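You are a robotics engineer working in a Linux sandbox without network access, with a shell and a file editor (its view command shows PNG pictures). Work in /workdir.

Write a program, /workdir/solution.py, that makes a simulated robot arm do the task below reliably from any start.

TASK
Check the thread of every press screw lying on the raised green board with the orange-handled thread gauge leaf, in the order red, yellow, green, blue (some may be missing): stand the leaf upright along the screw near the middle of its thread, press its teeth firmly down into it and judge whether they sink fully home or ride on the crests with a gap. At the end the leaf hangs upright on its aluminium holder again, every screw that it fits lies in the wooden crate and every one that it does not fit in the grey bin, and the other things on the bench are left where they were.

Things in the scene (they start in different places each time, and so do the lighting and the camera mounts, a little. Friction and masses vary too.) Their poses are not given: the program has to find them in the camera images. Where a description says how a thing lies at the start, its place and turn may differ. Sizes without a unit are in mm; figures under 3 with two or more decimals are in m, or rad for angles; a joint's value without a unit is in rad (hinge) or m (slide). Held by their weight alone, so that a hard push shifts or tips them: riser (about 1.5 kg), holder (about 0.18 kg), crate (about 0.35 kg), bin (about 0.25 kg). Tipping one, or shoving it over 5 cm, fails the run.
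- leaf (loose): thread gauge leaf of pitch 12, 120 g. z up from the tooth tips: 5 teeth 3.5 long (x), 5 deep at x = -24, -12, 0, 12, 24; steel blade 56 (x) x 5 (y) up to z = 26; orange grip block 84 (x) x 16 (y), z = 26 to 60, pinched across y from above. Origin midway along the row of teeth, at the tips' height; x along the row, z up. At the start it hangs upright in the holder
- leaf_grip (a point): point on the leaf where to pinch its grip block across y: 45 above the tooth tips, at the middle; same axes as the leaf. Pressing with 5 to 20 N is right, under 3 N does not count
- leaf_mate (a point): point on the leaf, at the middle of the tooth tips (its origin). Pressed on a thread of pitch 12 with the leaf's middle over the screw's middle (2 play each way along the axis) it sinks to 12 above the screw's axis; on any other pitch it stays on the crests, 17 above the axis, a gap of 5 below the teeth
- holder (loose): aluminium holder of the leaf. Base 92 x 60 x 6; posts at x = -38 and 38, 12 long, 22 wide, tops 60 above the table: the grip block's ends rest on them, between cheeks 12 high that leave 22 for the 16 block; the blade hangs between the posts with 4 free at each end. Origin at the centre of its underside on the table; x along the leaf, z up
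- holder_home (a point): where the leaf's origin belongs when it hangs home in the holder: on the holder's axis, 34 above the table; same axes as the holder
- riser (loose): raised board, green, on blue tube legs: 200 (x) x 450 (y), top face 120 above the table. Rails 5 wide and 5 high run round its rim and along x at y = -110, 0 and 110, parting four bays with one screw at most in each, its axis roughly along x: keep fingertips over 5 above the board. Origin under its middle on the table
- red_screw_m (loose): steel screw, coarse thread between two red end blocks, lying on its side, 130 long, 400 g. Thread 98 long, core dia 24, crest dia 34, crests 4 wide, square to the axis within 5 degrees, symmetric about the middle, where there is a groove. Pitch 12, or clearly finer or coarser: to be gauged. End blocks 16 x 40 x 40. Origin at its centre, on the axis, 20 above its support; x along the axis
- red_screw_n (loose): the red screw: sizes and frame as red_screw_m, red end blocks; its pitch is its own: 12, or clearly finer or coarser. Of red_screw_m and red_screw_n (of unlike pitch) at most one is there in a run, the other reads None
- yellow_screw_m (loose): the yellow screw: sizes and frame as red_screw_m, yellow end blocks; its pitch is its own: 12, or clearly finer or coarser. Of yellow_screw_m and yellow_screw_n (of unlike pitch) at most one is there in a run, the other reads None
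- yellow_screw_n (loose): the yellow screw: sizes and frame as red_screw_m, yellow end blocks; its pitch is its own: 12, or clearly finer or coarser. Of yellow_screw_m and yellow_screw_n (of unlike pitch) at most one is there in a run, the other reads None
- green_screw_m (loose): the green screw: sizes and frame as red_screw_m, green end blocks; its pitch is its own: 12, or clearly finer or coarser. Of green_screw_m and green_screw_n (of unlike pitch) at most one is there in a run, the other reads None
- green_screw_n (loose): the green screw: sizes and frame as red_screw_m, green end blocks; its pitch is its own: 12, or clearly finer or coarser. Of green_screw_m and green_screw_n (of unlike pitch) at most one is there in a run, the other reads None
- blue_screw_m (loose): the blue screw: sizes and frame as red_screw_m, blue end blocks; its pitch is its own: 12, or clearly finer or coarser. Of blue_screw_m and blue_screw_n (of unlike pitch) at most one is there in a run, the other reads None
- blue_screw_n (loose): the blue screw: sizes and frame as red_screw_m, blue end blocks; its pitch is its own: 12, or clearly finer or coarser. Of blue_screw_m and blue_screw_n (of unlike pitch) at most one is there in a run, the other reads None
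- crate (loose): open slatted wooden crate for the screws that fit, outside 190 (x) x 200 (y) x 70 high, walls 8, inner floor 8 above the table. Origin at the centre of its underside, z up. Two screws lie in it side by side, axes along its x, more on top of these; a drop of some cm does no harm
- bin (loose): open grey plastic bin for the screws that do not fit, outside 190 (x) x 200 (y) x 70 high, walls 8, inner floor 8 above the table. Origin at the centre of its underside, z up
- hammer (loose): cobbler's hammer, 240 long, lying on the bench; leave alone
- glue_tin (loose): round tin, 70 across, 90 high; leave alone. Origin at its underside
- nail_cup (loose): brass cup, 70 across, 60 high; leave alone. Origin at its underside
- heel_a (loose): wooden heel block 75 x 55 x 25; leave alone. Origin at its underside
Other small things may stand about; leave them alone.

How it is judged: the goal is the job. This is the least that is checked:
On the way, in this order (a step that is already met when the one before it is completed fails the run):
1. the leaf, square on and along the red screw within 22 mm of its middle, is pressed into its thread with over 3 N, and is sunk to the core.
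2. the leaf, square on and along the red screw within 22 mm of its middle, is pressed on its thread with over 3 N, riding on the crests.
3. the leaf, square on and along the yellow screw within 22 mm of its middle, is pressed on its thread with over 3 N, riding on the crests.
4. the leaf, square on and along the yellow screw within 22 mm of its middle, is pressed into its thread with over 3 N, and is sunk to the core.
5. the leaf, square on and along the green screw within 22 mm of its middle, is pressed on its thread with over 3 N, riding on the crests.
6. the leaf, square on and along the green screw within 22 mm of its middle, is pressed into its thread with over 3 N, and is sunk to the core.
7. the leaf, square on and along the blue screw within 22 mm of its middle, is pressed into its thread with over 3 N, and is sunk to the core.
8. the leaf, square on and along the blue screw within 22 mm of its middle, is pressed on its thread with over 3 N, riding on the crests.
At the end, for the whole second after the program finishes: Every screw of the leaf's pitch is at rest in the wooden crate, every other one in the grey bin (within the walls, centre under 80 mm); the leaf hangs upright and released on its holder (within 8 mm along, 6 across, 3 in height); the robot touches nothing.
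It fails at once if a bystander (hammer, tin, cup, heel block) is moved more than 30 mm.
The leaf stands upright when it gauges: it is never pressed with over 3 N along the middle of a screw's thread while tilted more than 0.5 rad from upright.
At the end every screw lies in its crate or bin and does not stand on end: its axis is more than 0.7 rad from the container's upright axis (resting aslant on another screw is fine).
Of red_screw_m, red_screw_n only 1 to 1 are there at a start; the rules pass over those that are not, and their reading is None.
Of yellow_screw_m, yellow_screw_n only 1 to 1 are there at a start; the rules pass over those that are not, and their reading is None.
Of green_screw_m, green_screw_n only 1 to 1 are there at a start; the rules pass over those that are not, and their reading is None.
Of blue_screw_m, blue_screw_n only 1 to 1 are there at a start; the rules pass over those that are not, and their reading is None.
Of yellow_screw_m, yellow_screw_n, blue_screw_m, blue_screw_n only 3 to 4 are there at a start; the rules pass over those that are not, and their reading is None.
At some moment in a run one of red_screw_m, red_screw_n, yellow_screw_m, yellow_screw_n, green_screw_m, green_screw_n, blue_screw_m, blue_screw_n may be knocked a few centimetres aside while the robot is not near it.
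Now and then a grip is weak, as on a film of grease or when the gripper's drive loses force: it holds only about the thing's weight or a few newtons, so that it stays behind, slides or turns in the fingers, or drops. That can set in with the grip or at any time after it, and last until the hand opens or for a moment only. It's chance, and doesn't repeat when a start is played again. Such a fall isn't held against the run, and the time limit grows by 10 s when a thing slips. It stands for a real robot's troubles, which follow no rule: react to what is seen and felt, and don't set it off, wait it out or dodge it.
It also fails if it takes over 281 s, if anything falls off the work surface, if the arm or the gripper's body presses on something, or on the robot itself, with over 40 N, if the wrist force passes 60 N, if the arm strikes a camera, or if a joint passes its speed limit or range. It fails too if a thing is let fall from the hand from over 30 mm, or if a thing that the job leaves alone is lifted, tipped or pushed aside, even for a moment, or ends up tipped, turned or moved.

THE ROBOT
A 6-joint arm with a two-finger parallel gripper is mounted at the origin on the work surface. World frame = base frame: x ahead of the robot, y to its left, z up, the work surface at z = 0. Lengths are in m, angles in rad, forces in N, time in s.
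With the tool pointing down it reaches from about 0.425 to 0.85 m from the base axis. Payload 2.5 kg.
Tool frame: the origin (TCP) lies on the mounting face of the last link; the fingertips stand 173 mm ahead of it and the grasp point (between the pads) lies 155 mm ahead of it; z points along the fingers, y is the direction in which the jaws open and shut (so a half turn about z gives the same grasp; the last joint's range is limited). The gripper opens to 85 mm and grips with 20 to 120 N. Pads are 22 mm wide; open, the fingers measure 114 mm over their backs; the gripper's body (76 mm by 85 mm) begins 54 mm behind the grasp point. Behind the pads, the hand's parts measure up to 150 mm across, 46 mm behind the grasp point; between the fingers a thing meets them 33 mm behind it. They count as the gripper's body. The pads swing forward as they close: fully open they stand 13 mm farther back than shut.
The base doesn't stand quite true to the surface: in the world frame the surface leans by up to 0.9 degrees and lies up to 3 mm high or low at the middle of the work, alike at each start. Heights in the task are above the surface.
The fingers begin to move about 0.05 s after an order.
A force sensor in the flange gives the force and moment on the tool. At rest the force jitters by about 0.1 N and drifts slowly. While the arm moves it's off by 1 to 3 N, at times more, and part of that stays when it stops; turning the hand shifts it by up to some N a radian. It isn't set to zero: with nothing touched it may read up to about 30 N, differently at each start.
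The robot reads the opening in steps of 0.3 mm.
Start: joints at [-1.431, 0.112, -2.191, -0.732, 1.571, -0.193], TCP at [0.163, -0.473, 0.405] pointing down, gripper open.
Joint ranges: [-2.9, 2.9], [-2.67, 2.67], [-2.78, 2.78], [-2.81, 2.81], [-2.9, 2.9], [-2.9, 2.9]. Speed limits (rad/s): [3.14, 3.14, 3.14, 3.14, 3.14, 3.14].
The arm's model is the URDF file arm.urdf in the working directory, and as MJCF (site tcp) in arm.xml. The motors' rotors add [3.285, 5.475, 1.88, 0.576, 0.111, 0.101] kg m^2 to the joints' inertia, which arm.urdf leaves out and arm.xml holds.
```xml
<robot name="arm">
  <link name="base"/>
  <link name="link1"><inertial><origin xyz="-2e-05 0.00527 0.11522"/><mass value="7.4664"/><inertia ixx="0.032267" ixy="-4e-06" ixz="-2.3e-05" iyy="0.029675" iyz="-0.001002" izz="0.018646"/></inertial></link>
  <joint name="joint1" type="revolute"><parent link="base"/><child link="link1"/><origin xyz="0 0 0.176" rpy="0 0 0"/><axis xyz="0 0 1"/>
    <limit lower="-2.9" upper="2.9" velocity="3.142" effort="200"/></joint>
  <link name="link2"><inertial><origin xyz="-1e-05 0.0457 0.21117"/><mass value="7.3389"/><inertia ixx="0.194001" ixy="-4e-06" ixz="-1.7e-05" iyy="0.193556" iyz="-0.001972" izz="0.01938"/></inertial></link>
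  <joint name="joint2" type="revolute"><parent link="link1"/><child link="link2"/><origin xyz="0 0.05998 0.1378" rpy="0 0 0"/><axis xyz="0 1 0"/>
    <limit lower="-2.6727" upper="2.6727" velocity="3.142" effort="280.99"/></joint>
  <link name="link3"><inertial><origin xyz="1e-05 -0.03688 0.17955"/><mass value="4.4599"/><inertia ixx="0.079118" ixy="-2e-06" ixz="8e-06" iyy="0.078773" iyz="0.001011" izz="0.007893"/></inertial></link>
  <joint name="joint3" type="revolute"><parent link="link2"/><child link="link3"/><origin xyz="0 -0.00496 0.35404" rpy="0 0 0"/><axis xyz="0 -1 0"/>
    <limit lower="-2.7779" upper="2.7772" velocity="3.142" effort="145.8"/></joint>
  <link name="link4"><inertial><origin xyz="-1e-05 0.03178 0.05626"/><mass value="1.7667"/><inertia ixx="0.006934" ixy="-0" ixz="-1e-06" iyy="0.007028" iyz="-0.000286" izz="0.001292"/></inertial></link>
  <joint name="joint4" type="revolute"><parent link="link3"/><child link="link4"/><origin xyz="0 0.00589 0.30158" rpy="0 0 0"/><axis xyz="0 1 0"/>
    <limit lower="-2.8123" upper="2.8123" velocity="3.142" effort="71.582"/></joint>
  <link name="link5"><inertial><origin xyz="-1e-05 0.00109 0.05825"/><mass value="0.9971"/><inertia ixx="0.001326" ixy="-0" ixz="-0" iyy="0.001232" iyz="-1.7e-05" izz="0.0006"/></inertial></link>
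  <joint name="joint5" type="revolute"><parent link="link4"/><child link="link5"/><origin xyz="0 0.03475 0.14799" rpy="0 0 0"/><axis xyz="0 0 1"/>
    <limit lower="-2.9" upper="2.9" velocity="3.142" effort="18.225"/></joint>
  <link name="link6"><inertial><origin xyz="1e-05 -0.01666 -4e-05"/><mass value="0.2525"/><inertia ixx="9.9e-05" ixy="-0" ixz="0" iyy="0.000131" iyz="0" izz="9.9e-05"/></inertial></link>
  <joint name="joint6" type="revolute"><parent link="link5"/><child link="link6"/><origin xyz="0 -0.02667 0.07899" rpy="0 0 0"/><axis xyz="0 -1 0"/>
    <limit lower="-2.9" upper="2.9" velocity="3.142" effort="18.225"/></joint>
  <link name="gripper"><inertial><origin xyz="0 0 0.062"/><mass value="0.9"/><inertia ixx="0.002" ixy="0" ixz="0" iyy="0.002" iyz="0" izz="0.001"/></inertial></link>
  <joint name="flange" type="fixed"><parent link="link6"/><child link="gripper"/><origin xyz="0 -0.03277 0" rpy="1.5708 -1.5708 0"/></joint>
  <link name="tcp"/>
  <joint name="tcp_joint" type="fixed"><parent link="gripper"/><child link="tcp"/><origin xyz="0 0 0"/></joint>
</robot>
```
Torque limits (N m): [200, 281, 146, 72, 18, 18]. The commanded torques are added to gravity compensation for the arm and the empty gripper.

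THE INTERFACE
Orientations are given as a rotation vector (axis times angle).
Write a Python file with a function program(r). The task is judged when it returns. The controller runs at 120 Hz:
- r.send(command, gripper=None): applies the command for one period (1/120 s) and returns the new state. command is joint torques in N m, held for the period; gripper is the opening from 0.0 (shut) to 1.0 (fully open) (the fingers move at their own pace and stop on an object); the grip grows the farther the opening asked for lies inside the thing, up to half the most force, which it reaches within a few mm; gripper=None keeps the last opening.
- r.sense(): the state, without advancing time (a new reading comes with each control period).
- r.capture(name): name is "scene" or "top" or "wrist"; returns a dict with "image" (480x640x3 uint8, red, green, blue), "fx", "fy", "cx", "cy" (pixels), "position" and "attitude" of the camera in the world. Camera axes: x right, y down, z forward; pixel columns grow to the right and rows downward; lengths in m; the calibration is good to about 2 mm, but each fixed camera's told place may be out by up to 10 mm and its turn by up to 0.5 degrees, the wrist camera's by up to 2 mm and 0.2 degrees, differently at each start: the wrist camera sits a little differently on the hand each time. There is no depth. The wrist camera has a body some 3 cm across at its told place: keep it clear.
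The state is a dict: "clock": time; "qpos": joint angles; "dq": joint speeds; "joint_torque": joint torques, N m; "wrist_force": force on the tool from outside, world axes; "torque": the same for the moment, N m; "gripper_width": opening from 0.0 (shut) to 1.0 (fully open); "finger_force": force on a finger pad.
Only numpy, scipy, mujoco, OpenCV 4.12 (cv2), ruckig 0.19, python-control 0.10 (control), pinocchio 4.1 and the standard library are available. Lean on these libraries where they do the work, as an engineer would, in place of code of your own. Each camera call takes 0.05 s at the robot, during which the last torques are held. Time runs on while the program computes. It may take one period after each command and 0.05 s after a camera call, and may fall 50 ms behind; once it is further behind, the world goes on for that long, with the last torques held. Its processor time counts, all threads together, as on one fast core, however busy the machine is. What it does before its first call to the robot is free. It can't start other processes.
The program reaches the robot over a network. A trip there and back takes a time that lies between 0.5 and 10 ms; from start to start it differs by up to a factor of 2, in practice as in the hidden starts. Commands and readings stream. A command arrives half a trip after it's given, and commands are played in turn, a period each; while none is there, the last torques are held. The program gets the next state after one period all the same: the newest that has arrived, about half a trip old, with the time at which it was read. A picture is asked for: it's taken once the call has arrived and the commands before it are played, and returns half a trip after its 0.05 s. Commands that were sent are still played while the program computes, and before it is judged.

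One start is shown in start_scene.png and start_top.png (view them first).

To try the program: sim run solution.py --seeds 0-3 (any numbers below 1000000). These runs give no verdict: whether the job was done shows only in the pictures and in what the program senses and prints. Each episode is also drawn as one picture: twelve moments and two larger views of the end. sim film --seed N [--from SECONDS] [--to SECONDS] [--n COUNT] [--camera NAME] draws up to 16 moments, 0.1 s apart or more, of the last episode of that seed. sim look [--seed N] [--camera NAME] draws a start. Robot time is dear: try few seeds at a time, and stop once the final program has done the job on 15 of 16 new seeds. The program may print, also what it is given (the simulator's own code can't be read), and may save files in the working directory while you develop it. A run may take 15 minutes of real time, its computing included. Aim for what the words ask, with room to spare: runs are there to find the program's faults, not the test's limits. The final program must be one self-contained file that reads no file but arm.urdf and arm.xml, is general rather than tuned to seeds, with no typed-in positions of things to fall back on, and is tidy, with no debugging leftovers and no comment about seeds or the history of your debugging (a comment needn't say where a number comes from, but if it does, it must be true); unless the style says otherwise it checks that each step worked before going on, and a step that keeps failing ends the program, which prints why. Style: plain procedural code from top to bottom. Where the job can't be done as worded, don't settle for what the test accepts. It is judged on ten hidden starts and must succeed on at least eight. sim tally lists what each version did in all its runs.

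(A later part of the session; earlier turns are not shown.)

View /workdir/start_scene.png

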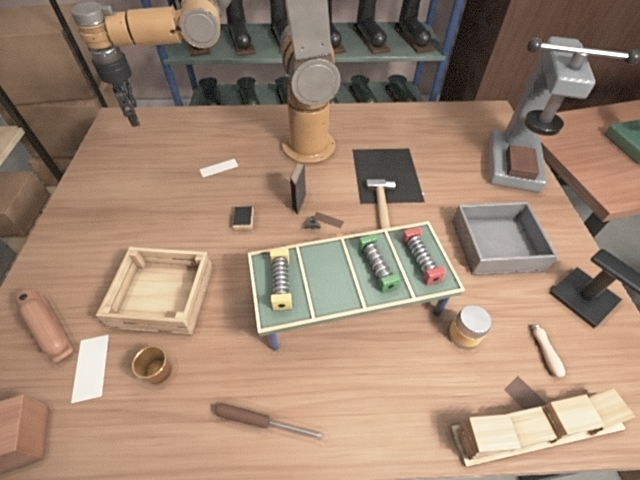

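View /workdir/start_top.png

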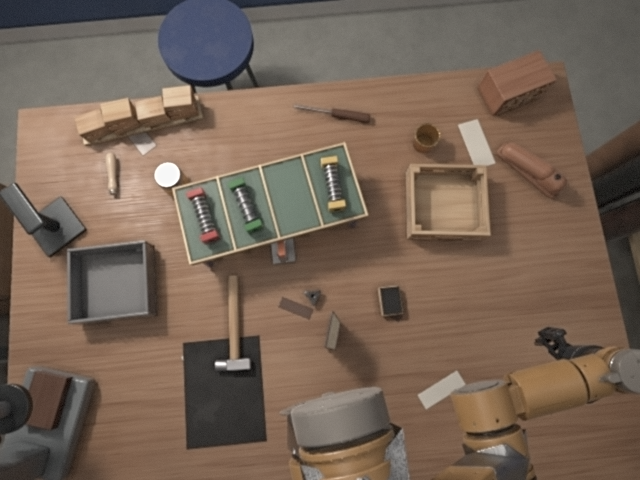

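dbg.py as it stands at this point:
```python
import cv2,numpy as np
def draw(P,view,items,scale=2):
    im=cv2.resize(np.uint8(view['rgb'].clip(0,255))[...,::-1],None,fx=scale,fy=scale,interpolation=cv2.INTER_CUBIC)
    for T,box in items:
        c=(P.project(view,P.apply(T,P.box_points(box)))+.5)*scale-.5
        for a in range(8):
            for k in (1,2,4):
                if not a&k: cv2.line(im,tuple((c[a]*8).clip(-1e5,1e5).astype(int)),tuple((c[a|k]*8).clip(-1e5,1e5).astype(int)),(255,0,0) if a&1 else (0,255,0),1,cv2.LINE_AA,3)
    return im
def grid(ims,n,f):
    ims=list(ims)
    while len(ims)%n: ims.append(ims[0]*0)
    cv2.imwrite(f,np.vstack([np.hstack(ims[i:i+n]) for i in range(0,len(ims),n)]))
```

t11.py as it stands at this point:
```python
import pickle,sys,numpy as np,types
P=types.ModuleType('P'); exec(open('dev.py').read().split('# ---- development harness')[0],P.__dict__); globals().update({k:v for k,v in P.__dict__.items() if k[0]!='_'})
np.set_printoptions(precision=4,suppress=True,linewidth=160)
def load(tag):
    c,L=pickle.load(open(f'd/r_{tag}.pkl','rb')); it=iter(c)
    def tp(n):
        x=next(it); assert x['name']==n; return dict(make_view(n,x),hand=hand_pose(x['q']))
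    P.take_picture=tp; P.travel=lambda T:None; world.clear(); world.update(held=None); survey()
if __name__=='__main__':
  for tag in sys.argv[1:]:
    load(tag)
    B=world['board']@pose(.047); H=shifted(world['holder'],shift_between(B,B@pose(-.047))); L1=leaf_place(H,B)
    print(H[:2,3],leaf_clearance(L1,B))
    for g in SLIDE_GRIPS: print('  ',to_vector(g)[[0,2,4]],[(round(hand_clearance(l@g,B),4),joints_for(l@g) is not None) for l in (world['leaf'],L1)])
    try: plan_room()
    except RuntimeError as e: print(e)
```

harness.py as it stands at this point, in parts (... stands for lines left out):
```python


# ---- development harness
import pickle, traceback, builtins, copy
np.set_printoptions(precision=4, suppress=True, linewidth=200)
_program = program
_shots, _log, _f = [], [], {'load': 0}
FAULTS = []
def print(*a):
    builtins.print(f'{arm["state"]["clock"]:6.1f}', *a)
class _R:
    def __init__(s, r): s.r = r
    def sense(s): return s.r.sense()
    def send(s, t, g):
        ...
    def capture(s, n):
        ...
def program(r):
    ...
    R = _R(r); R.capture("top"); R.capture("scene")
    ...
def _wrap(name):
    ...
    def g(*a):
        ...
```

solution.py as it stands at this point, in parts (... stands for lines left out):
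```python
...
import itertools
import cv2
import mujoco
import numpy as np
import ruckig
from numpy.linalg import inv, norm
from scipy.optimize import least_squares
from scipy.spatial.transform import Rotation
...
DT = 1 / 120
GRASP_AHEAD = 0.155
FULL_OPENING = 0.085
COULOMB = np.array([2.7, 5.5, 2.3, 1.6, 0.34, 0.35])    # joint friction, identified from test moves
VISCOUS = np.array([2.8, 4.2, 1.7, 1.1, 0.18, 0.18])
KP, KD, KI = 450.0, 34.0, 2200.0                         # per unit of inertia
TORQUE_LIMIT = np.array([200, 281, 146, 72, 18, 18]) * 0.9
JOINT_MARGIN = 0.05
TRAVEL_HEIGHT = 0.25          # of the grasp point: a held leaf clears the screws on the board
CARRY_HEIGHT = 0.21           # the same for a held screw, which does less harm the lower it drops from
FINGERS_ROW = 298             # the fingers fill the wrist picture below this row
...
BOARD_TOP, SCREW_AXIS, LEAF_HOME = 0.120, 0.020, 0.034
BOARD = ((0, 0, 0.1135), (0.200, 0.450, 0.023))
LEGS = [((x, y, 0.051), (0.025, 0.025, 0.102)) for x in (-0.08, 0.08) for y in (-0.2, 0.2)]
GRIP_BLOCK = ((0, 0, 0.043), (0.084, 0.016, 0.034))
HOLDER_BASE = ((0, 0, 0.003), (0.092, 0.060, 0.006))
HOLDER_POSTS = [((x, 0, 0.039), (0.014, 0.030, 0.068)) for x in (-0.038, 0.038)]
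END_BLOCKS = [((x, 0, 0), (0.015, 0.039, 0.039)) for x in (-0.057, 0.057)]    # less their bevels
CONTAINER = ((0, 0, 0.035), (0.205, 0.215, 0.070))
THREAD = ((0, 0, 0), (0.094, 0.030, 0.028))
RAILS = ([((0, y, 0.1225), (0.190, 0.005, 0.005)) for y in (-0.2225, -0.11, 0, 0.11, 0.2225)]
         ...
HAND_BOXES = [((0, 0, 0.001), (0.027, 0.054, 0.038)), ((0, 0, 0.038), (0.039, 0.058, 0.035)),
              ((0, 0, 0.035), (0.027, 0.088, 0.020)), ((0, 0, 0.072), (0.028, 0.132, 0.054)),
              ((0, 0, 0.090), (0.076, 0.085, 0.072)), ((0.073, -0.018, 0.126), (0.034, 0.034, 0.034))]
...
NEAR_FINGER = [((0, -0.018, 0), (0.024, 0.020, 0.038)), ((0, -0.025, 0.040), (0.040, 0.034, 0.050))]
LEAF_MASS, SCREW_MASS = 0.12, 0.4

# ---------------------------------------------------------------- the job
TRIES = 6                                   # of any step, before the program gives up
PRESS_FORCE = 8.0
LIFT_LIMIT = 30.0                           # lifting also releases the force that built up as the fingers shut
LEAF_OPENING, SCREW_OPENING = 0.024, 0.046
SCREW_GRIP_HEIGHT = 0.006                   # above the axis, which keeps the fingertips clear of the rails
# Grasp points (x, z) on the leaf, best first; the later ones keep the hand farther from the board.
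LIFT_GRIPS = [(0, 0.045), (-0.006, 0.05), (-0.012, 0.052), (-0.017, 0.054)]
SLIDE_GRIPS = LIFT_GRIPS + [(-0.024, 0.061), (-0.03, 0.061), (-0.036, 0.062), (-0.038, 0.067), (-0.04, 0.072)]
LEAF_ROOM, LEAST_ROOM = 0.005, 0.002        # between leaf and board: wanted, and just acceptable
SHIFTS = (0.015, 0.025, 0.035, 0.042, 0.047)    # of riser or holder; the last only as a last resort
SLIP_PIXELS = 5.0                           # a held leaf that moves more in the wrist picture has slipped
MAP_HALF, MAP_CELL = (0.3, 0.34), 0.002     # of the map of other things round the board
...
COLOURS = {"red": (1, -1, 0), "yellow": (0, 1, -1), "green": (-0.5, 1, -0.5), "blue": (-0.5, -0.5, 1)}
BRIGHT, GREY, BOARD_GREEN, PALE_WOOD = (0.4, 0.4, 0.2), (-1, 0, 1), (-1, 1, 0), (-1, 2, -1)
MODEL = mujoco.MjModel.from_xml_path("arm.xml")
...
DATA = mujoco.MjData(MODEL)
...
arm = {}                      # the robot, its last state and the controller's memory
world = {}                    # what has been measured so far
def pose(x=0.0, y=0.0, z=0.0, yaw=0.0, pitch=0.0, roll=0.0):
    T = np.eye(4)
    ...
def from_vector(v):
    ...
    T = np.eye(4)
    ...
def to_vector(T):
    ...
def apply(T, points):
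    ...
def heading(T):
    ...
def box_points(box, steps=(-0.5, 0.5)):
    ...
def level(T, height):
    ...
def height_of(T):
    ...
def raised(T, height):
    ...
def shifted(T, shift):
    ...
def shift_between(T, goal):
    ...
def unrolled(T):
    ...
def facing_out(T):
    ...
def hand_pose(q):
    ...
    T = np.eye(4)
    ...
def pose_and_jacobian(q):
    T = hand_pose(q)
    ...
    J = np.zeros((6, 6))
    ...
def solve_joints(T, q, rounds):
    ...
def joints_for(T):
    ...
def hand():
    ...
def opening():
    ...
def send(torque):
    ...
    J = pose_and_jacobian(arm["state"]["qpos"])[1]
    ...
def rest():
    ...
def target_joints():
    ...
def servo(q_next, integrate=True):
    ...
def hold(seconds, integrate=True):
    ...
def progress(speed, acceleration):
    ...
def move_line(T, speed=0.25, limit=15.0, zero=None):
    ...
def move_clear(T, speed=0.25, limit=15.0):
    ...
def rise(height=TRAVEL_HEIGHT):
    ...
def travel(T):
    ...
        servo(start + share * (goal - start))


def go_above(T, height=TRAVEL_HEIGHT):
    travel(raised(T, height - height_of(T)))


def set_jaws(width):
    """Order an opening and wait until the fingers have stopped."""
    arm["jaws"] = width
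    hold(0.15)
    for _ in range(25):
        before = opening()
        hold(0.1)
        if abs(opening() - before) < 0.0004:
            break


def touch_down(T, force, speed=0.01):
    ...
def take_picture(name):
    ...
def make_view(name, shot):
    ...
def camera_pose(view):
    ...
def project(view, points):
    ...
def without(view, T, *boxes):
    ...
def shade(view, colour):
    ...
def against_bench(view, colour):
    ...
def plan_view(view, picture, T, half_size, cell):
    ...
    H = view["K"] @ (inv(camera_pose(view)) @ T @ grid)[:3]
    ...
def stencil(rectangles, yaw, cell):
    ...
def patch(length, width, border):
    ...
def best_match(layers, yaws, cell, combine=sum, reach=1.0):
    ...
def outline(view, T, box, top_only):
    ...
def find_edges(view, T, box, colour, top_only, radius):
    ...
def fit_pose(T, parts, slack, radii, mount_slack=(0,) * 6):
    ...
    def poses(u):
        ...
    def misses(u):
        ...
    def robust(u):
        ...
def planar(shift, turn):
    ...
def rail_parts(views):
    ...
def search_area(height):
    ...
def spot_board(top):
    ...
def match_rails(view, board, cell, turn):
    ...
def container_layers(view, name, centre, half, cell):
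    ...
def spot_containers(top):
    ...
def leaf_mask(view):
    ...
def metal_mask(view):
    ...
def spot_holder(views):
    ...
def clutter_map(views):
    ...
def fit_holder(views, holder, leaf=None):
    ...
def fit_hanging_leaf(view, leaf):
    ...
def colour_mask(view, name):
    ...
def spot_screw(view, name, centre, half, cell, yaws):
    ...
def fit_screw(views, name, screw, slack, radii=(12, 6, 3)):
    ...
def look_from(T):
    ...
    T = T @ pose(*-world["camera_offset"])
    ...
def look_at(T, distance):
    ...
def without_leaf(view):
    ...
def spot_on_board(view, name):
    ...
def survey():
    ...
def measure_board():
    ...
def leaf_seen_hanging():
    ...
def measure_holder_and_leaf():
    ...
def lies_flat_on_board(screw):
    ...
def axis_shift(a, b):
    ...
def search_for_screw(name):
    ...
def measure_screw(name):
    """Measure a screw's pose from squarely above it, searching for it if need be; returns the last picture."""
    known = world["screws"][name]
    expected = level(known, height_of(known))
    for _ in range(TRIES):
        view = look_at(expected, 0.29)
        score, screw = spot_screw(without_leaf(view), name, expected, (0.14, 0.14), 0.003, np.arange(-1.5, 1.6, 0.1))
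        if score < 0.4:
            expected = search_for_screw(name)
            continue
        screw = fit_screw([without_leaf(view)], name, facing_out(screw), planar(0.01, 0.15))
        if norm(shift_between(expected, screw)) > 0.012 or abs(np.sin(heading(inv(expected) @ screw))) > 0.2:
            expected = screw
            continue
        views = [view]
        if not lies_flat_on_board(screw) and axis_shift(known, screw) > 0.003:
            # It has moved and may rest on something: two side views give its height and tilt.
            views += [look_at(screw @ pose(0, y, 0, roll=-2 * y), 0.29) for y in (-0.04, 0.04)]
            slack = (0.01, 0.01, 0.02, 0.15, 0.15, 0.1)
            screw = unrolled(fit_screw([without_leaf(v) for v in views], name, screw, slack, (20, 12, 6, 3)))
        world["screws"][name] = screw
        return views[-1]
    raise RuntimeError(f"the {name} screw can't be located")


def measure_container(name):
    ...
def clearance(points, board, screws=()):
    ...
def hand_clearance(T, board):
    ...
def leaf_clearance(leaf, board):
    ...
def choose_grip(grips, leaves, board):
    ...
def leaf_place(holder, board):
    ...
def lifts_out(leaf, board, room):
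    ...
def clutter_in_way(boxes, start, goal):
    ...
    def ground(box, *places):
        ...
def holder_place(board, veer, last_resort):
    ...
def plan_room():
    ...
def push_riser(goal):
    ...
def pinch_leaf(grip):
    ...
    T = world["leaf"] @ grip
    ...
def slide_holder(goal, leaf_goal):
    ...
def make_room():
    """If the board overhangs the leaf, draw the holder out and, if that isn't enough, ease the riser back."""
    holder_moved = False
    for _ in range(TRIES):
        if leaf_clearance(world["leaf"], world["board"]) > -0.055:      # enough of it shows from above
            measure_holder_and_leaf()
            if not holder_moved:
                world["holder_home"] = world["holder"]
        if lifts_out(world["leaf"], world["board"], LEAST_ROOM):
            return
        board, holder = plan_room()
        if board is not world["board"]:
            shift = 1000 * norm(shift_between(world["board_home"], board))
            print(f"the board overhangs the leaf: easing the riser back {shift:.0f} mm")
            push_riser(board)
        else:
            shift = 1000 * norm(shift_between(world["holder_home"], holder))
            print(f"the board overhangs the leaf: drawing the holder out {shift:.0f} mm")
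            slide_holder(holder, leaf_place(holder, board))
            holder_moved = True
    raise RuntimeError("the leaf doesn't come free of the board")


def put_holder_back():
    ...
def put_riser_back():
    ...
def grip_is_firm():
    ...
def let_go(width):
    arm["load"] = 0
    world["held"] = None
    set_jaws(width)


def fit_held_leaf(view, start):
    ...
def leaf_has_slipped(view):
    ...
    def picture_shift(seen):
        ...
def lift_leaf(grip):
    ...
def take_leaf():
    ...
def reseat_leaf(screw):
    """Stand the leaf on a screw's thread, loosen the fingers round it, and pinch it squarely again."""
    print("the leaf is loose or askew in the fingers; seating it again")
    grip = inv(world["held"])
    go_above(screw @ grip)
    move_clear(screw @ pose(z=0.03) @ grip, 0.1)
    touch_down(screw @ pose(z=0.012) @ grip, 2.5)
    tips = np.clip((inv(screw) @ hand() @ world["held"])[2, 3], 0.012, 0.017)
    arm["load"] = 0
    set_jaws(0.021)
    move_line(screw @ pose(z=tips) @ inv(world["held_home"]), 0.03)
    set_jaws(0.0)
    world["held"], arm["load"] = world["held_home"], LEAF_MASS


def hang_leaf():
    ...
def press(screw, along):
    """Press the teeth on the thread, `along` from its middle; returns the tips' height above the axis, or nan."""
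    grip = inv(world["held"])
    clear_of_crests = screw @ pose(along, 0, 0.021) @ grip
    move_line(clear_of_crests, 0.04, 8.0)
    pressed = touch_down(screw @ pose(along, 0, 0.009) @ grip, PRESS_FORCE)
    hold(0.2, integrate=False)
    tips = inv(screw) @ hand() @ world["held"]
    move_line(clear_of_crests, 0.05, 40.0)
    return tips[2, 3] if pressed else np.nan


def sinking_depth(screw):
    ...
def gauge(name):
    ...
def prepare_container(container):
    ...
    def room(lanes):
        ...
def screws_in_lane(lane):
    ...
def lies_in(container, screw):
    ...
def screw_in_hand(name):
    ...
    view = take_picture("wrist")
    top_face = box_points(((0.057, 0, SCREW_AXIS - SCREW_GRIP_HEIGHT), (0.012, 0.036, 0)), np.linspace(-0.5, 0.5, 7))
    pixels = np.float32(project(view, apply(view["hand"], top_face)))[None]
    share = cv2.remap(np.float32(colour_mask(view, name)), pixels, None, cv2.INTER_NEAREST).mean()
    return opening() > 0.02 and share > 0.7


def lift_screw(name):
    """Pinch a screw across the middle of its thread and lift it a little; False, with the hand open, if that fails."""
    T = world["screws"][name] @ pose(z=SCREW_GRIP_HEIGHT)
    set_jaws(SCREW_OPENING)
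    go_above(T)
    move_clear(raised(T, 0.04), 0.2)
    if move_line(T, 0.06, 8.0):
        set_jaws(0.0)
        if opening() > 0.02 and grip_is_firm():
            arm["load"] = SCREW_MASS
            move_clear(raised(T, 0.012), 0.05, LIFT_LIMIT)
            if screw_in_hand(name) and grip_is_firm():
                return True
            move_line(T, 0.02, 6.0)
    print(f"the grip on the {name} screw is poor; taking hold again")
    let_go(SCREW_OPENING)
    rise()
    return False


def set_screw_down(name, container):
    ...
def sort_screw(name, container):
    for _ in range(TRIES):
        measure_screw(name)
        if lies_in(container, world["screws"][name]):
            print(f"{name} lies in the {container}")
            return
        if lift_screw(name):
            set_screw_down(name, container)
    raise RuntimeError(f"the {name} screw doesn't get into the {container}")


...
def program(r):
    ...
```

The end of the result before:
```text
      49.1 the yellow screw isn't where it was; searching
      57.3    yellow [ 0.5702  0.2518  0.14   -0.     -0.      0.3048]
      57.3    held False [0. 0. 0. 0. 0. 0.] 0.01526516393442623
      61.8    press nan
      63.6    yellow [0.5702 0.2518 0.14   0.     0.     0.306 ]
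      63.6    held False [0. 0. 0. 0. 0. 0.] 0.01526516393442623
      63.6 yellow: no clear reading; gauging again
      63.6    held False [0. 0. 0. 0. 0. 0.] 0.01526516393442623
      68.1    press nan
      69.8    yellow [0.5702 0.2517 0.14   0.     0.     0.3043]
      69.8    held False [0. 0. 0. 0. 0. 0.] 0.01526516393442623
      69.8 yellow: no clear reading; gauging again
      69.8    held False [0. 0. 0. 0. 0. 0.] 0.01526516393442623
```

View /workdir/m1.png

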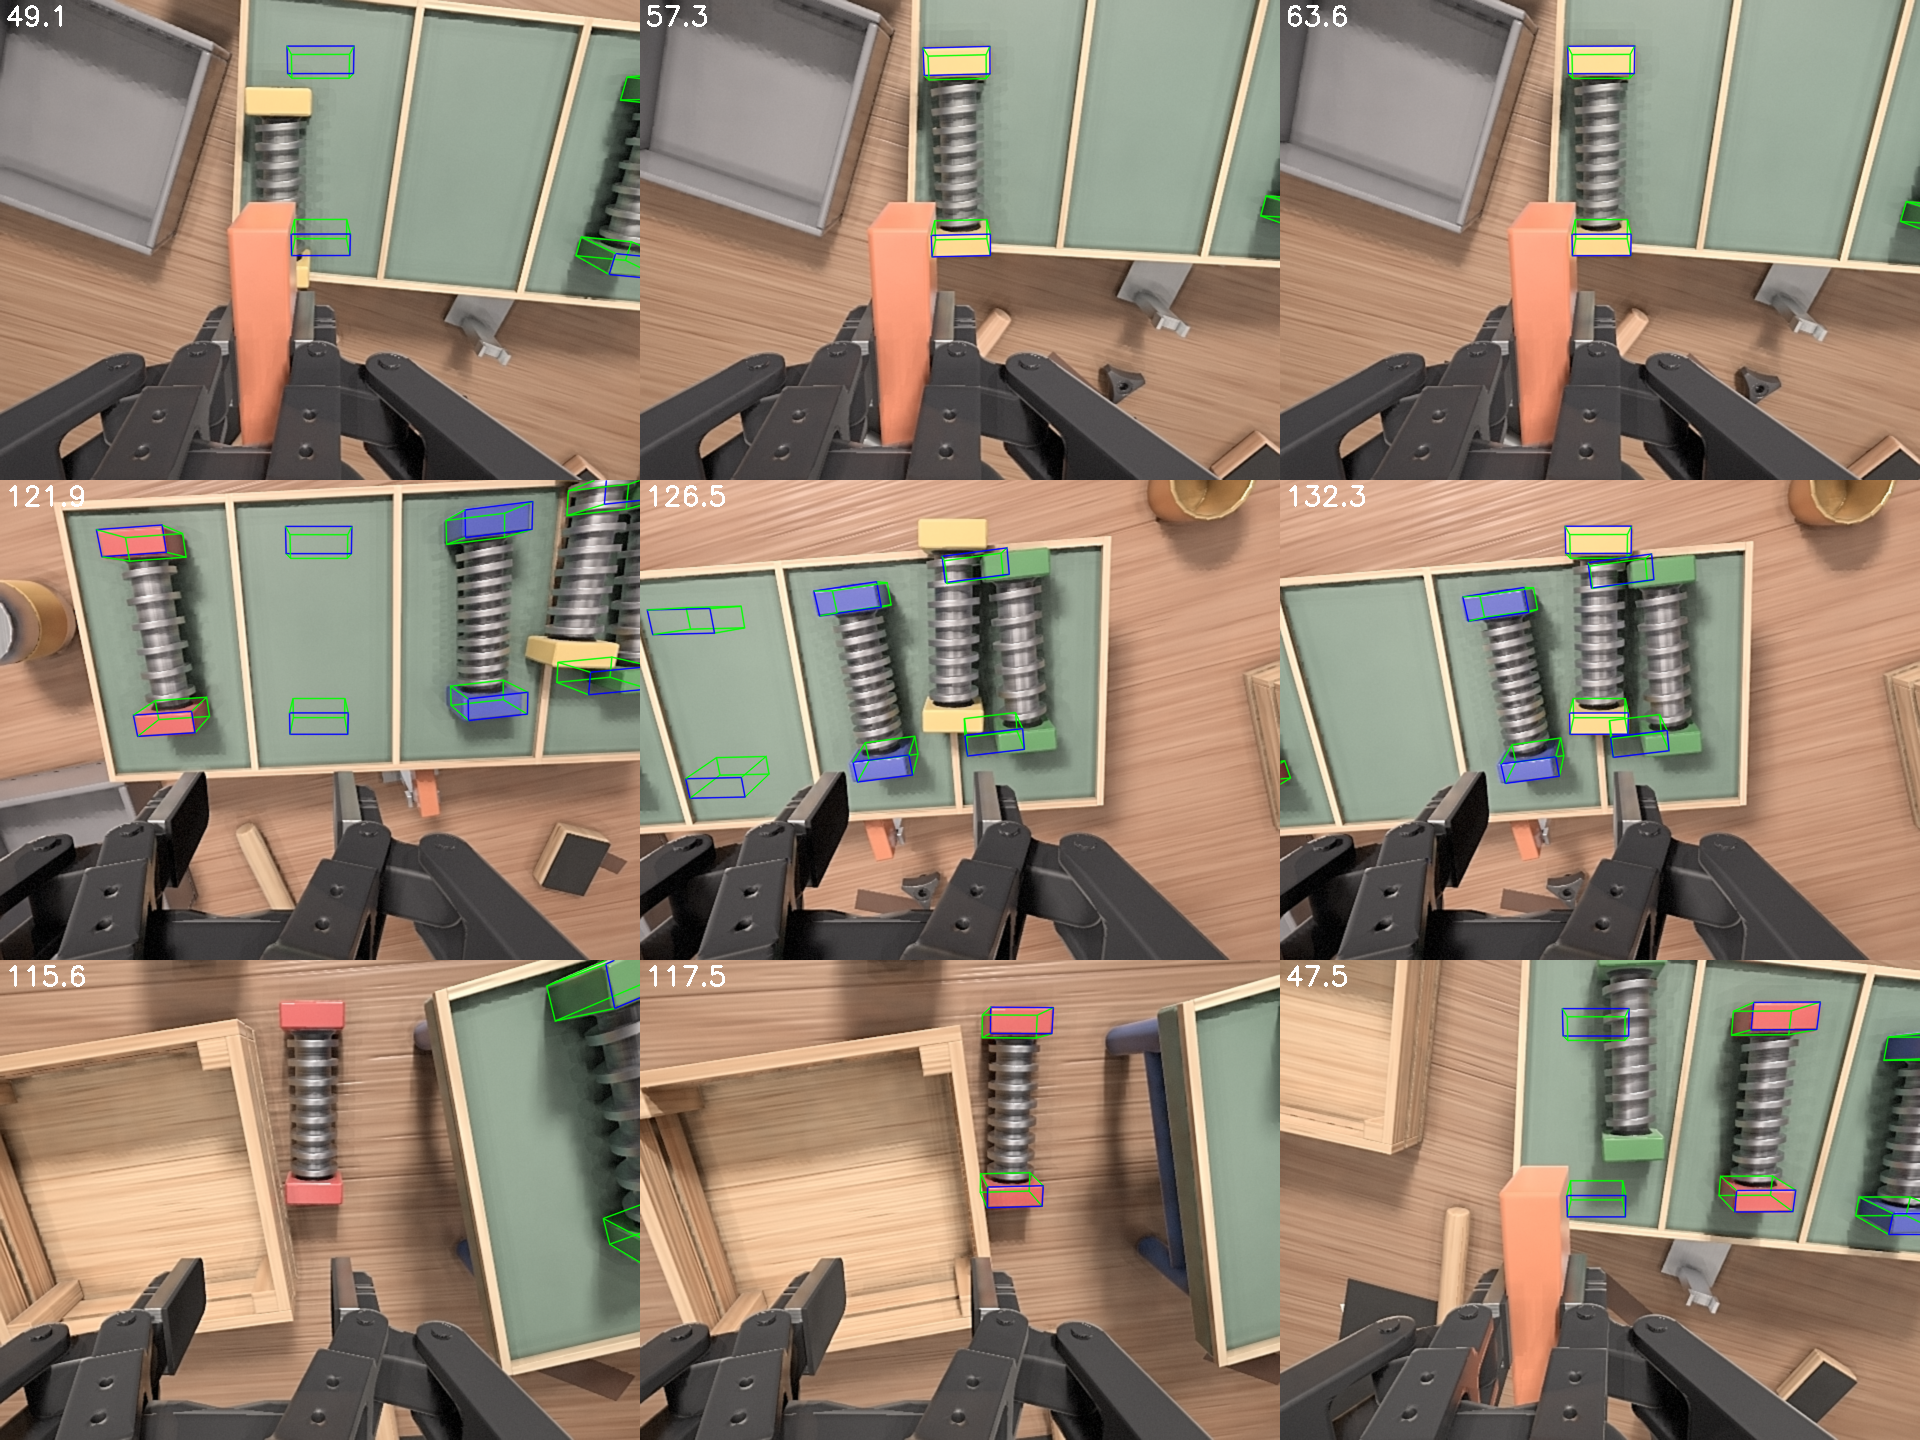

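```bash
cd /workdir && grep -E "press|held" o105.txt | head -9;  grep -E "press|held" o106.txt | head -14; cat > t24.py <<'E'
exec(open('t11.py').read().split("if __name__")[0])
from dbg import *
ims=[]
for a in sys.argv[1:]:
    tag,t=a.split(':'); c,L=pickle.load(open(f'd/r_{tag}.pkl','rb'))
    k=min(range(len(c)),key=lambda i:abs(c[i]['t']-float(t))); x=c[k]; world.update(x['world'])
    v=dict(make_view(x['name'],x),hand=hand_pose(x['q']))
    for z in (-.01,0,.01):
        T,s=fit_held_leaf(v,pose(z=z)@world['held_home']); print(a,z,round(s,2),1000*to_vector(T@inv(world['held_home'])))
    ims.append(draw(P,v,[(v['hand']@world['held_home'],GRIP_BLOCK)],2)[340:,380:760])
grid(ims,len(ims),'m1.png')
E
python3 t24.py 55911:27.5 55911:34.3 55911:63.5 56154:28.7 56154:34.7 56154:41.3
```

View /workdir/m1.png

```text
      27.6    held True [ -0.8106  -0.     -14.4658   0.      -9.4981  -0.    ] 0.01526516393442623
      34.4    held False [0. 0. 0. 0. 0. 0.] 0.01526516393442623
      38.4    press 0.015502381654420014
      40.8    press 0.015398770188472126
      43.2    press 0.015566952609508009
      45.5    press 0.015435322657682
      47.3    held False [0. 0. 0. 0. 0. 0.] 0.01526516393442623
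      57.3    held False [0. 0. 0. 0. 0. 0.] 0.01526516393442623
      61.8    press nan
      28.8    held False [0. 0. 0. 0. 0. 0.] 0.01526516393442623
      33.2    press nan
      34.8    held True [ 0.3866  0.      7.3605 -0.     33.1049  0.    ] 0.01526516393442623
      34.8    held False [ 0.3866  0.      7.3605 -0.     33.1049  0.    ] 0.01526516393442623
      41.4    held False [0. 0. 0. 0. 0. 0.] 0.01526516393442623
      45.3    press 0.016213559721391435
      47.6    press 0.01612818649509202
      49.9    press 0.016279938998551215
      52.1    press 0.01616101723061974
      53.8    held False [0. 0. 0. 0. 0. 0.] 0.01526516393442623
      55.4    held False [0. 0. 0. 0. 0. 0.] 0.01526516393442623
      59.3    press 0.0163856609783296
      61.5    press 0.016412798891610292
      63.8    press 0.016428491891069902
55911:27.5 -0.01 0.7 [ -0.8342  -0.     -14.4884  -0.     -12.496   -0.    ]
55911:27.5 0 0.68 [ -0.8156  -0.     -14.4349  -0.     -12.4666  -0.    ]
55911:27.5 0.01 0.6 [-11.089   -0.     -14.7814  -0.     -21.3891  -0.    ]
55911:34.3 -0.01 0.75 [  0.1512  -0.      -0.6055   0.     -19.0437   0.    ]
55911:34.3 0 0.78 [  0.1397  -0.      -0.5968   0.     -20.1374   0.    ]
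55911:34.3 0.01 0.79 [  0.1639   0.      -0.5583   0.     -18.7744   0.    ]
55911:63.5 -0.01 0.75 [ -0.0868   0.      -0.9599   0.     -23.3279   0.    ]
55911:63.5 0 0.72 [ -0.2715   0.      -1.2459   0.     -38.493    0.    ]
55911:63.5 0.01 0.73 [ -0.1621  -0.      -1.047    0.     -29.3984   0.    ]
56154:28.7 -0.01 0.63 [ -1.0303  -0.      -2.7733   0.     -53.3867   0.    ]
56154:28.7 0 0.66 [ -0.9951  -0.      -2.6668   0.     -53.8223   0.    ]
56154:28.7 0.01 0.65 [ -0.99     0.      -2.5652  -0.     -50.2393   0.    ]
56154:34.7 -0.01 0.62 [ -0.7019   0.       5.6985  -0.     -42.7402  -0.    ]
56154:34.7 0 0.55 [ 0.0311  0.      6.903  -0.      7.2446  0.    ]
56154:34.7 0.01 0.58 [-0.04    0.      6.8453 -0.      1.8723  0.    ]
56154:41.3 -0.01 0.7 [  0.1072   0.      -1.8386  -0.     -41.828    0.    ]
56154:41.3 0 0.68 [  0.0862   0.      -1.8269  -0.     -41.3439   0.    ]
56154:41.3 0.01 0.7 [  0.035    0.      -1.9423  -0.     -49.1768   0.    ]
```

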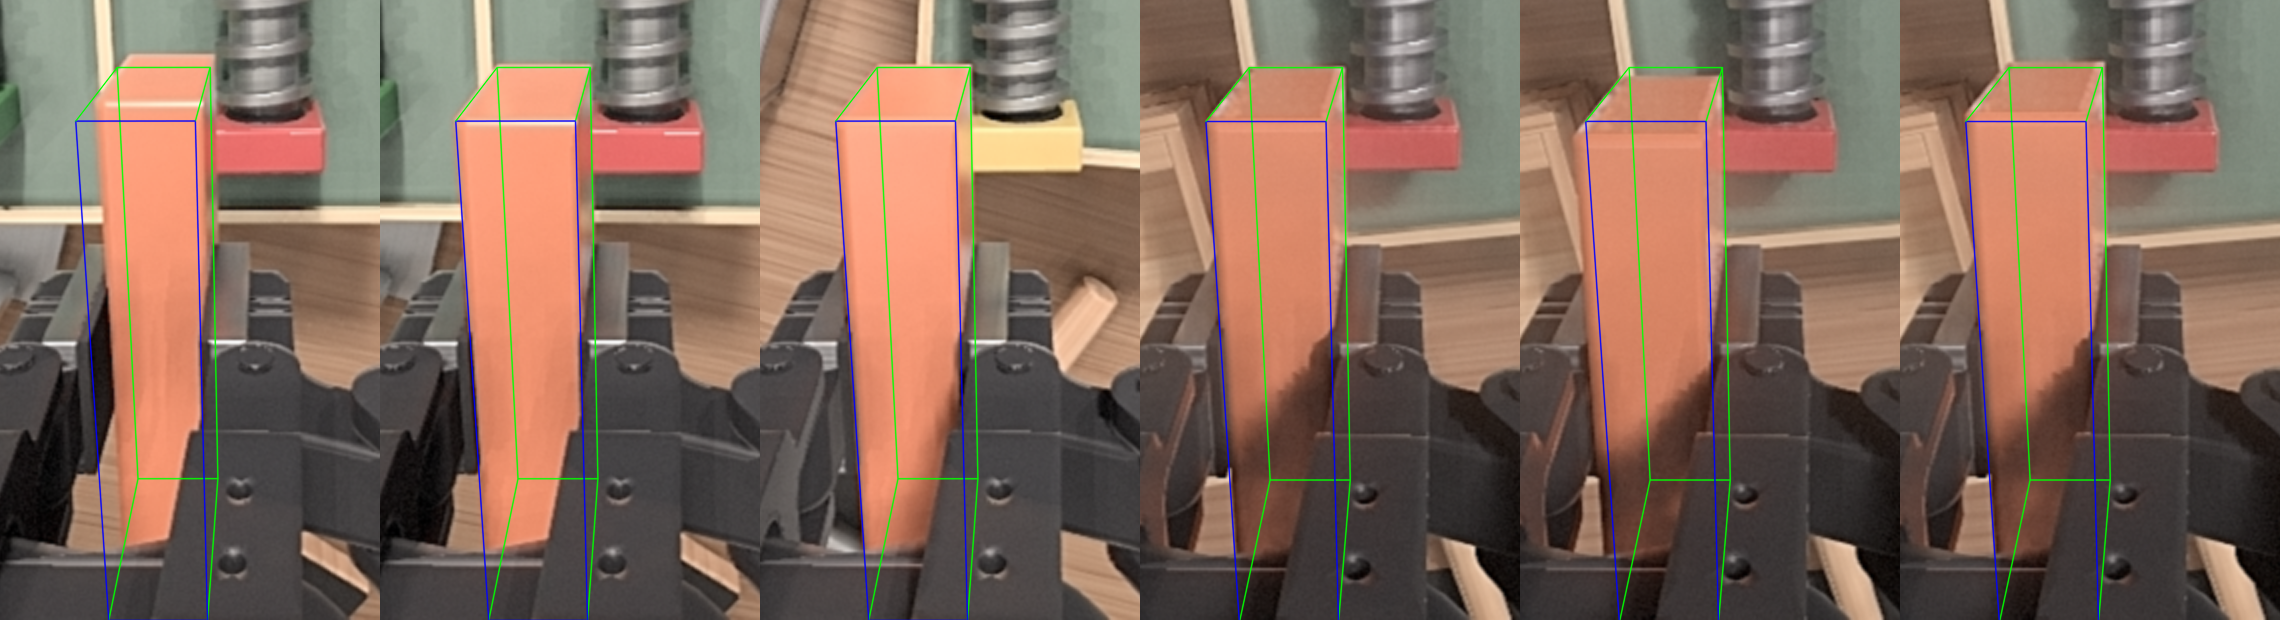

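```bash
cd /workdir && python3 - <<'E'
def rep(s,old,new):
    assert s.count(old)==1,(s.count(old),old)
    return s.replace(old,new)
s=open('solution.py').read()
s=rep(s,'pose(along, 0, 0.009)','pose(along, 0, 0.005)')
s=rep(s,'touch_down(screw @ pose(z=0.012) @ grip, 2.5)','touch_down(screw @ pose(z=0.008) @ grip, 2.5)')
s=rep(s,'''LEAF_OPENING, SCREW_OPENING = 0.024, 0.046
''','''LEAF_OPENING, SCREW_OPENING = 0.024, 0.046
NARROW_OPENING = 0.038                      # lets a finger slip between two screws that lie close together
''')
s=rep(s,'''def lift_screw(name):''','''def lift_screw(name, width):''')
s=rep(s,'''    set_jaws(SCREW_OPENING)
    go_above(T)
    move_clear(raised(T, 0.04), 0.2)
    if move_line(T, 0.06, 8.0):
''','''    set_jaws(width)
    go_above(T)
    move_clear(raised(T, max(0.04, 0.15 - height_of(T))), 0.2)
    if move_line(T, 0.06 if width == SCREW_OPENING else 0.03, 10.0):
''')
s=rep(s,'''    print(f"the grip on the {name} screw is poor; taking hold again")
    let_go(SCREW_OPENING)''','''    print(f"the fingers got no good hold of the {name} screw; trying again")
    let_go(width)''')
s=rep(s,'''    for _ in range(TRIES):
        measure_screw(name)
        if lies_in(''','''    width = SCREW_OPENING
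    for _ in range(TRIES):
        measure_screw(name)
        if lies_in(''')
s=rep(s,'''        if lift_screw(name):
            set_screw_down(name, container)
''','''        if lift_screw(name, width):
            set_screw_down(name, container)
        else:
            width = NARROW_OPENING
''')
open('solution.py','w').write(s)
E
cat solution.py harness.py > dev.py
sed 's/^FAULTS = \[\]/FAULTS = [(0.4,1,2.0,0.4,0.04)]/' dev.py > fa.py
sed 's/^FAULTS = \[\]/FAULTS = [(0.12,1,2.0,0.05,0.0163),(0.4,2,3.0,0.4,0.04)]/' dev.py > fb.py
(sim run fa.py --seeds 102 > o102.txt &  sim run dev.py --seeds 10 > o10.txt & sim run fb.py --seeds 105 > o105.txt & sim run dev.py --seeds 55 > o55.txt; wait); cat o102.txt o10.txt o105.txt o55.txt | grep -v "held False\|  press"; sed -i "s/'overhangs|/'FAULT|stopped|done|no good|too high|caught|overhangs|/" audit.py; python3 audit.py 102 10 105 55 | grep -E "pitch|weak"
```

View /workdir/m1.png

```text
seed 102: ran (135.47 s, 1.77 s of it while the program computed)
  peaks (forces smoothed over 0.04 s; joint_speed as a share of its limit): {'wrist_N': 14.65, 'joint_speed': 0.58}
  printed:
       9.1 screws on the board: red, yellow, green, blue
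      11.5 the board overhangs the leaf: easing the riser back 15 mm
      20.5 the board overhangs the leaf: drawing the holder out 33 mm
      37.7    red [ 0.6698  0.1674  0.14    0.     -0.     -0.167 ]
      50.5    red [ 0.6699  0.1674  0.14    0.     -0.     -0.1658]
      50.5 red: the teeth go -0.1 mm below the crests: it does not fit
      51.8    yellow [ 0.6456  0.063   0.14   -0.     -0.     -0.2283]
      60.6    yellow [ 0.6456  0.063   0.14    0.     -0.     -0.2301]
      60.6 yellow: the teeth go 4.9 mm below the crests: it fits
      63.3    green [ 0.6302 -0.1285  0.14   -0.     -0.     -0.1337]
      76.3    green [ 0.6301 -0.1285  0.14   -0.     -0.     -0.133 ]
      76.3 green: the teeth go -0.1 mm below the crests: it does not fit
      77.5    blue [ 0.6311 -0.0485  0.14   -0.     -0.     -0.1169]
      90.6    blue [ 0.6311 -0.0484  0.14    0.     -0.     -0.1177]
      90.6 blue: the teeth go 0.0 mm below the crests: it does not fit
     112.3    crate [ 0.4397 -0.4916 -0.0027  0.0029  0.0119  0.12  ]
     114.2    yellow [ 0.6457  0.0632  0.14    0.     -0.     -0.2297]
     119.2 FAULT 0.4 1 2.0 [ 0.6557 -0.0328  0.2065]
     120.9 the yellow screw has dropped
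     123.0    crate [ 0.4397 -0.4916 -0.0027  0.0029  0.0119  0.12  ]
     124.8 the yellow screw isn't where it was; searching
     131.1    yellow [ 0.6517 -0.1114  0.1452  0.0006  0.0038 -0.292 ]
     133.3 the fingers got no good hold of the yellow screw; trying again
     133.8 stopped: the hand met something unexpected at [ 0.65  -0.111  0.164]
     134.1 tag 60675
seed 102 drawn, picture: /workdir/pics/film_45_102.png
1 run
seed 10: ran (161.32 s, 2.07 s of it while the program computed)
  peaks (forces smoothed over 0.04 s; joint_speed as a share of its limit): {'wrist_N': 12.01, 'joint_speed': 0.58}
  printed:
       8.9 screws on the board: red, green, blue
       8.9 the board overhangs the leaf: easing the riser back 47 mm
      20.2 the board overhangs the leaf: drawing the holder out 45 mm
      37.2    red [ 0.5817  0.034   0.14   -0.     -0.      0.3021]
      45.7    red [ 0.5817  0.034   0.14   -0.     -0.      0.3018]
      45.7 red: the teeth go 4.9 mm below the crests: it fits
      47.0 the green screw isn't where it was; searching
      54.5    green [ 0.5888  0.1299  0.14   -0.     -0.      0.3287]
      66.7    green [ 0.5889  0.1299  0.14   -0.     -0.      0.3282]
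      66.7 green: the teeth go -0.1 mm below the crests: it does not fit
      68.3    blue [ 0.5982 -0.0731  0.14   -0.     -0.      0.3221]
      76.8    blue [ 0.5983 -0.0731  0.14   -0.     -0.      0.3216]
      76.8 blue: the teeth go 4.9 mm below the crests: it fits
      98.9    crate [ 0.544   0.4029 -0.0017  0.0033  0.0117  0.065 ]
     100.4    red [ 0.5816  0.0342  0.14   -0.     -0.      0.3004]
     112.0    red [ 0.5462  0.3733  0.0289  0.     -0.      0.0626]
     112.0 red lies in the crate
     114.2    blue [ 0.5982 -0.073   0.14    0.     -0.      0.3194]
     126.2    blue [ 0.5422  0.4331  0.0289 -0.     -0.      0.0632]
     126.2 blue lies in the crate
     129.0    bin [ 0.5436 -0.4481 -0.0042  0.0033  0.0117  0.065 ]
     130.7    green [ 0.5889  0.1301  0.14   -0.      0.      0.3266]
     135.3 the fingers got no good hold of the green screw; trying again
     137.3    green [ 0.5888  0.1298  0.14    0.     -0.      0.3297]
     150.1    green [ 0.5458 -0.4785  0.0291 -0.     -0.      0.0645]
     150.1 green lies in the bin
     159.5 done
     159.9 tag 86571
seed 10 drawn, picture: /workdir/pics/film_43_10.png
1 run
seed 105: ran (153.62 s, 2.43 s of it while the program computed)
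  peaks (forces smoothed over 0.04 s; joint_speed as a share of its limit): {'wrist_N': 9.1, 'joint_speed': 0.58}
  printed:
       9.0 screws on the board: red, yellow, green
      11.8 the board overhangs the leaf: drawing the holder out 4 mm
      26.0 FAULT 0.12 1 2.0 [0.506  0.0088 0.247 ]
      27.9    red [ 0.6743 -0.0907  0.14   -0.      0.      0.2396]
      27.9    held True [ -0.935    0.     -11.2016  -0.     -27.7133   0.    ] 0.014642096018735364
      27.9 the leaf is loose or askew in the fingers; seating it again
      34.7    red [ 0.6738 -0.0907  0.14   -0.     -0.      0.2405]
      47.5    red [ 0.674  -0.0908  0.14   -0.     -0.      0.2417]
      47.5 red: the teeth go -0.1 mm below the crests: it does not fit
      49.4 the yellow screw isn't where it was; searching
      57.5    yellow [ 0.5702  0.2518  0.14   -0.     -0.      0.3043]
      66.3    yellow [ 0.5704  0.2518  0.14   -0.     -0.      0.3047]
      66.3 yellow: the teeth go 4.9 mm below the crests: it fits
      68.0    green [ 0.6561  0.0188  0.14   -0.     -0.      0.2315]
      80.9    green [ 0.6544  0.0184  0.14   -0.      0.      0.2304]
      80.9 green: the teeth go -0.0 mm below the crests: it does not fit
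     101.4    crate [ 0.451  -0.362  -0.0033  0.0048  0.0123  0.1   ]
     103.4    yellow [ 0.5704  0.252   0.14   -0.      0.      0.3039]
     115.9    yellow [ 0.4541 -0.3924  0.0301 -0.     -0.      0.099 ]
     115.9 yellow lies in the crate
     118.8    bin [ 0.5611  0.4425 -0.0013  0.0039  0.0126 -0.05  ]
     120.5    red [ 0.6736 -0.0905  0.14   -0.      0.      0.2376]
     126.4 FAULT 0.4 2 3.0 [0.5844 0.3774 0.2083]
     137.9    red [ 0.5621  0.4879  0.0279  0.0006  0.0047 -0.237 ]
     137.9 red lies in the bin
     140.2    green [ 0.6558  0.0188  0.14   -0.     -0.      0.2301]
     151.8    green [ 0.5601  0.413   0.0284 -0.     -0.     -0.0503]
     151.8 green lies in the bin
     151.8 done
     152.2 tag 55911
seed 105 drawn, picture: /workdir/pics/film_46_105.png
1 run
seed 55: ran (179.82 s, 1.86 s of it while the program computed)
  peaks (forces smoothed over 0.04 s; joint_speed as a share of its limit): {'wrist_N': 16.94, 'joint_speed': 0.58}
  printed:
       9.1 screws on the board: red, yellow, green, blue
       9.1 the board overhangs the leaf: easing the riser back 35 mm
      20.1 the board overhangs the leaf: drawing the holder out 33 mm
      37.0    red [ 0.6522  0.0492  0.14    0.     -0.     -0.3248]
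      45.1    red [ 0.6522  0.0493  0.14   -0.     -0.     -0.3243]
      45.1 red: the teeth go 4.9 mm below the crests: it fits
      46.7    yellow [ 0.5401 -0.1409  0.14   -0.     -0.     -0.4282]
      58.6    yellow [ 0.54   -0.1408  0.14   -0.     -0.     -0.427 ]
      58.6 yellow: the teeth go 0.0 mm below the crests: it does not fit
      59.9    green [ 0.5036 -0.2432  0.14   -0.     -0.     -0.3162]
      72.1    green [ 0.5036 -0.2432  0.14   -0.      0.     -0.3175]
      72.1 green: the teeth go -0.1 mm below the crests: it does not fit
      73.8    blue [ 0.5867 -0.0423  0.14   -0.     -0.     -0.4984]
      85.5    blue [ 0.588  -0.0429  0.14   -0.      0.     -0.4973]
      85.5 blue: the teeth go -0.0 mm below the crests: it does not fit
     106.6    crate [ 0.4124 -0.4651 -0.0019  0.0017  0.0125  0.0357]
     108.5    red [ 0.6522  0.0495  0.14   -0.     -0.     -0.3265]
     120.8    red [ 0.413  -0.4959  0.0284  0.      0.      0.0345]
     120.8 red lies in the crate
     124.0    bin [ 0.3919  0.4627 -0.0003  0.0019  0.0125  0.0657]
     126.0    yellow [ 0.54   -0.1404  0.14   -0.     -0.     -0.4269]
     138.3    yellow [0.3942 0.433  0.0296 0.     0.     0.066 ]
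     138.3 yellow lies in the bin
     141.9    green [ 0.5132 -0.2143  0.14   -0.      0.     -0.4683]
     154.9    green [ 0.3897  0.4926  0.0297 -0.     -0.      0.0674]
     154.9 green lies in the bin
     157.2    blue [ 0.5878 -0.0428  0.14   -0.     -0.     -0.5005]
     169.0    blue [ 0.3943  0.4331  0.0694 -0.     -0.      0.069 ]
     169.0 blue lies in the bin
     178.0 done
     178.4 tag 61580
seed 55 drawn, picture: /workdir/pics/film_44_55.png
1 run
Traceback (most recent call last):
  File "/workdir/audit.py", line 18, in <module>
    T,_=fit_screw([v],n,T,planar(.01,.15)); x=np.linspace(-.042,.042,169); p=np.arange(.0085,.02,.0001)
    ^^^
ValueError: too many values to unpack (expected 2)
```

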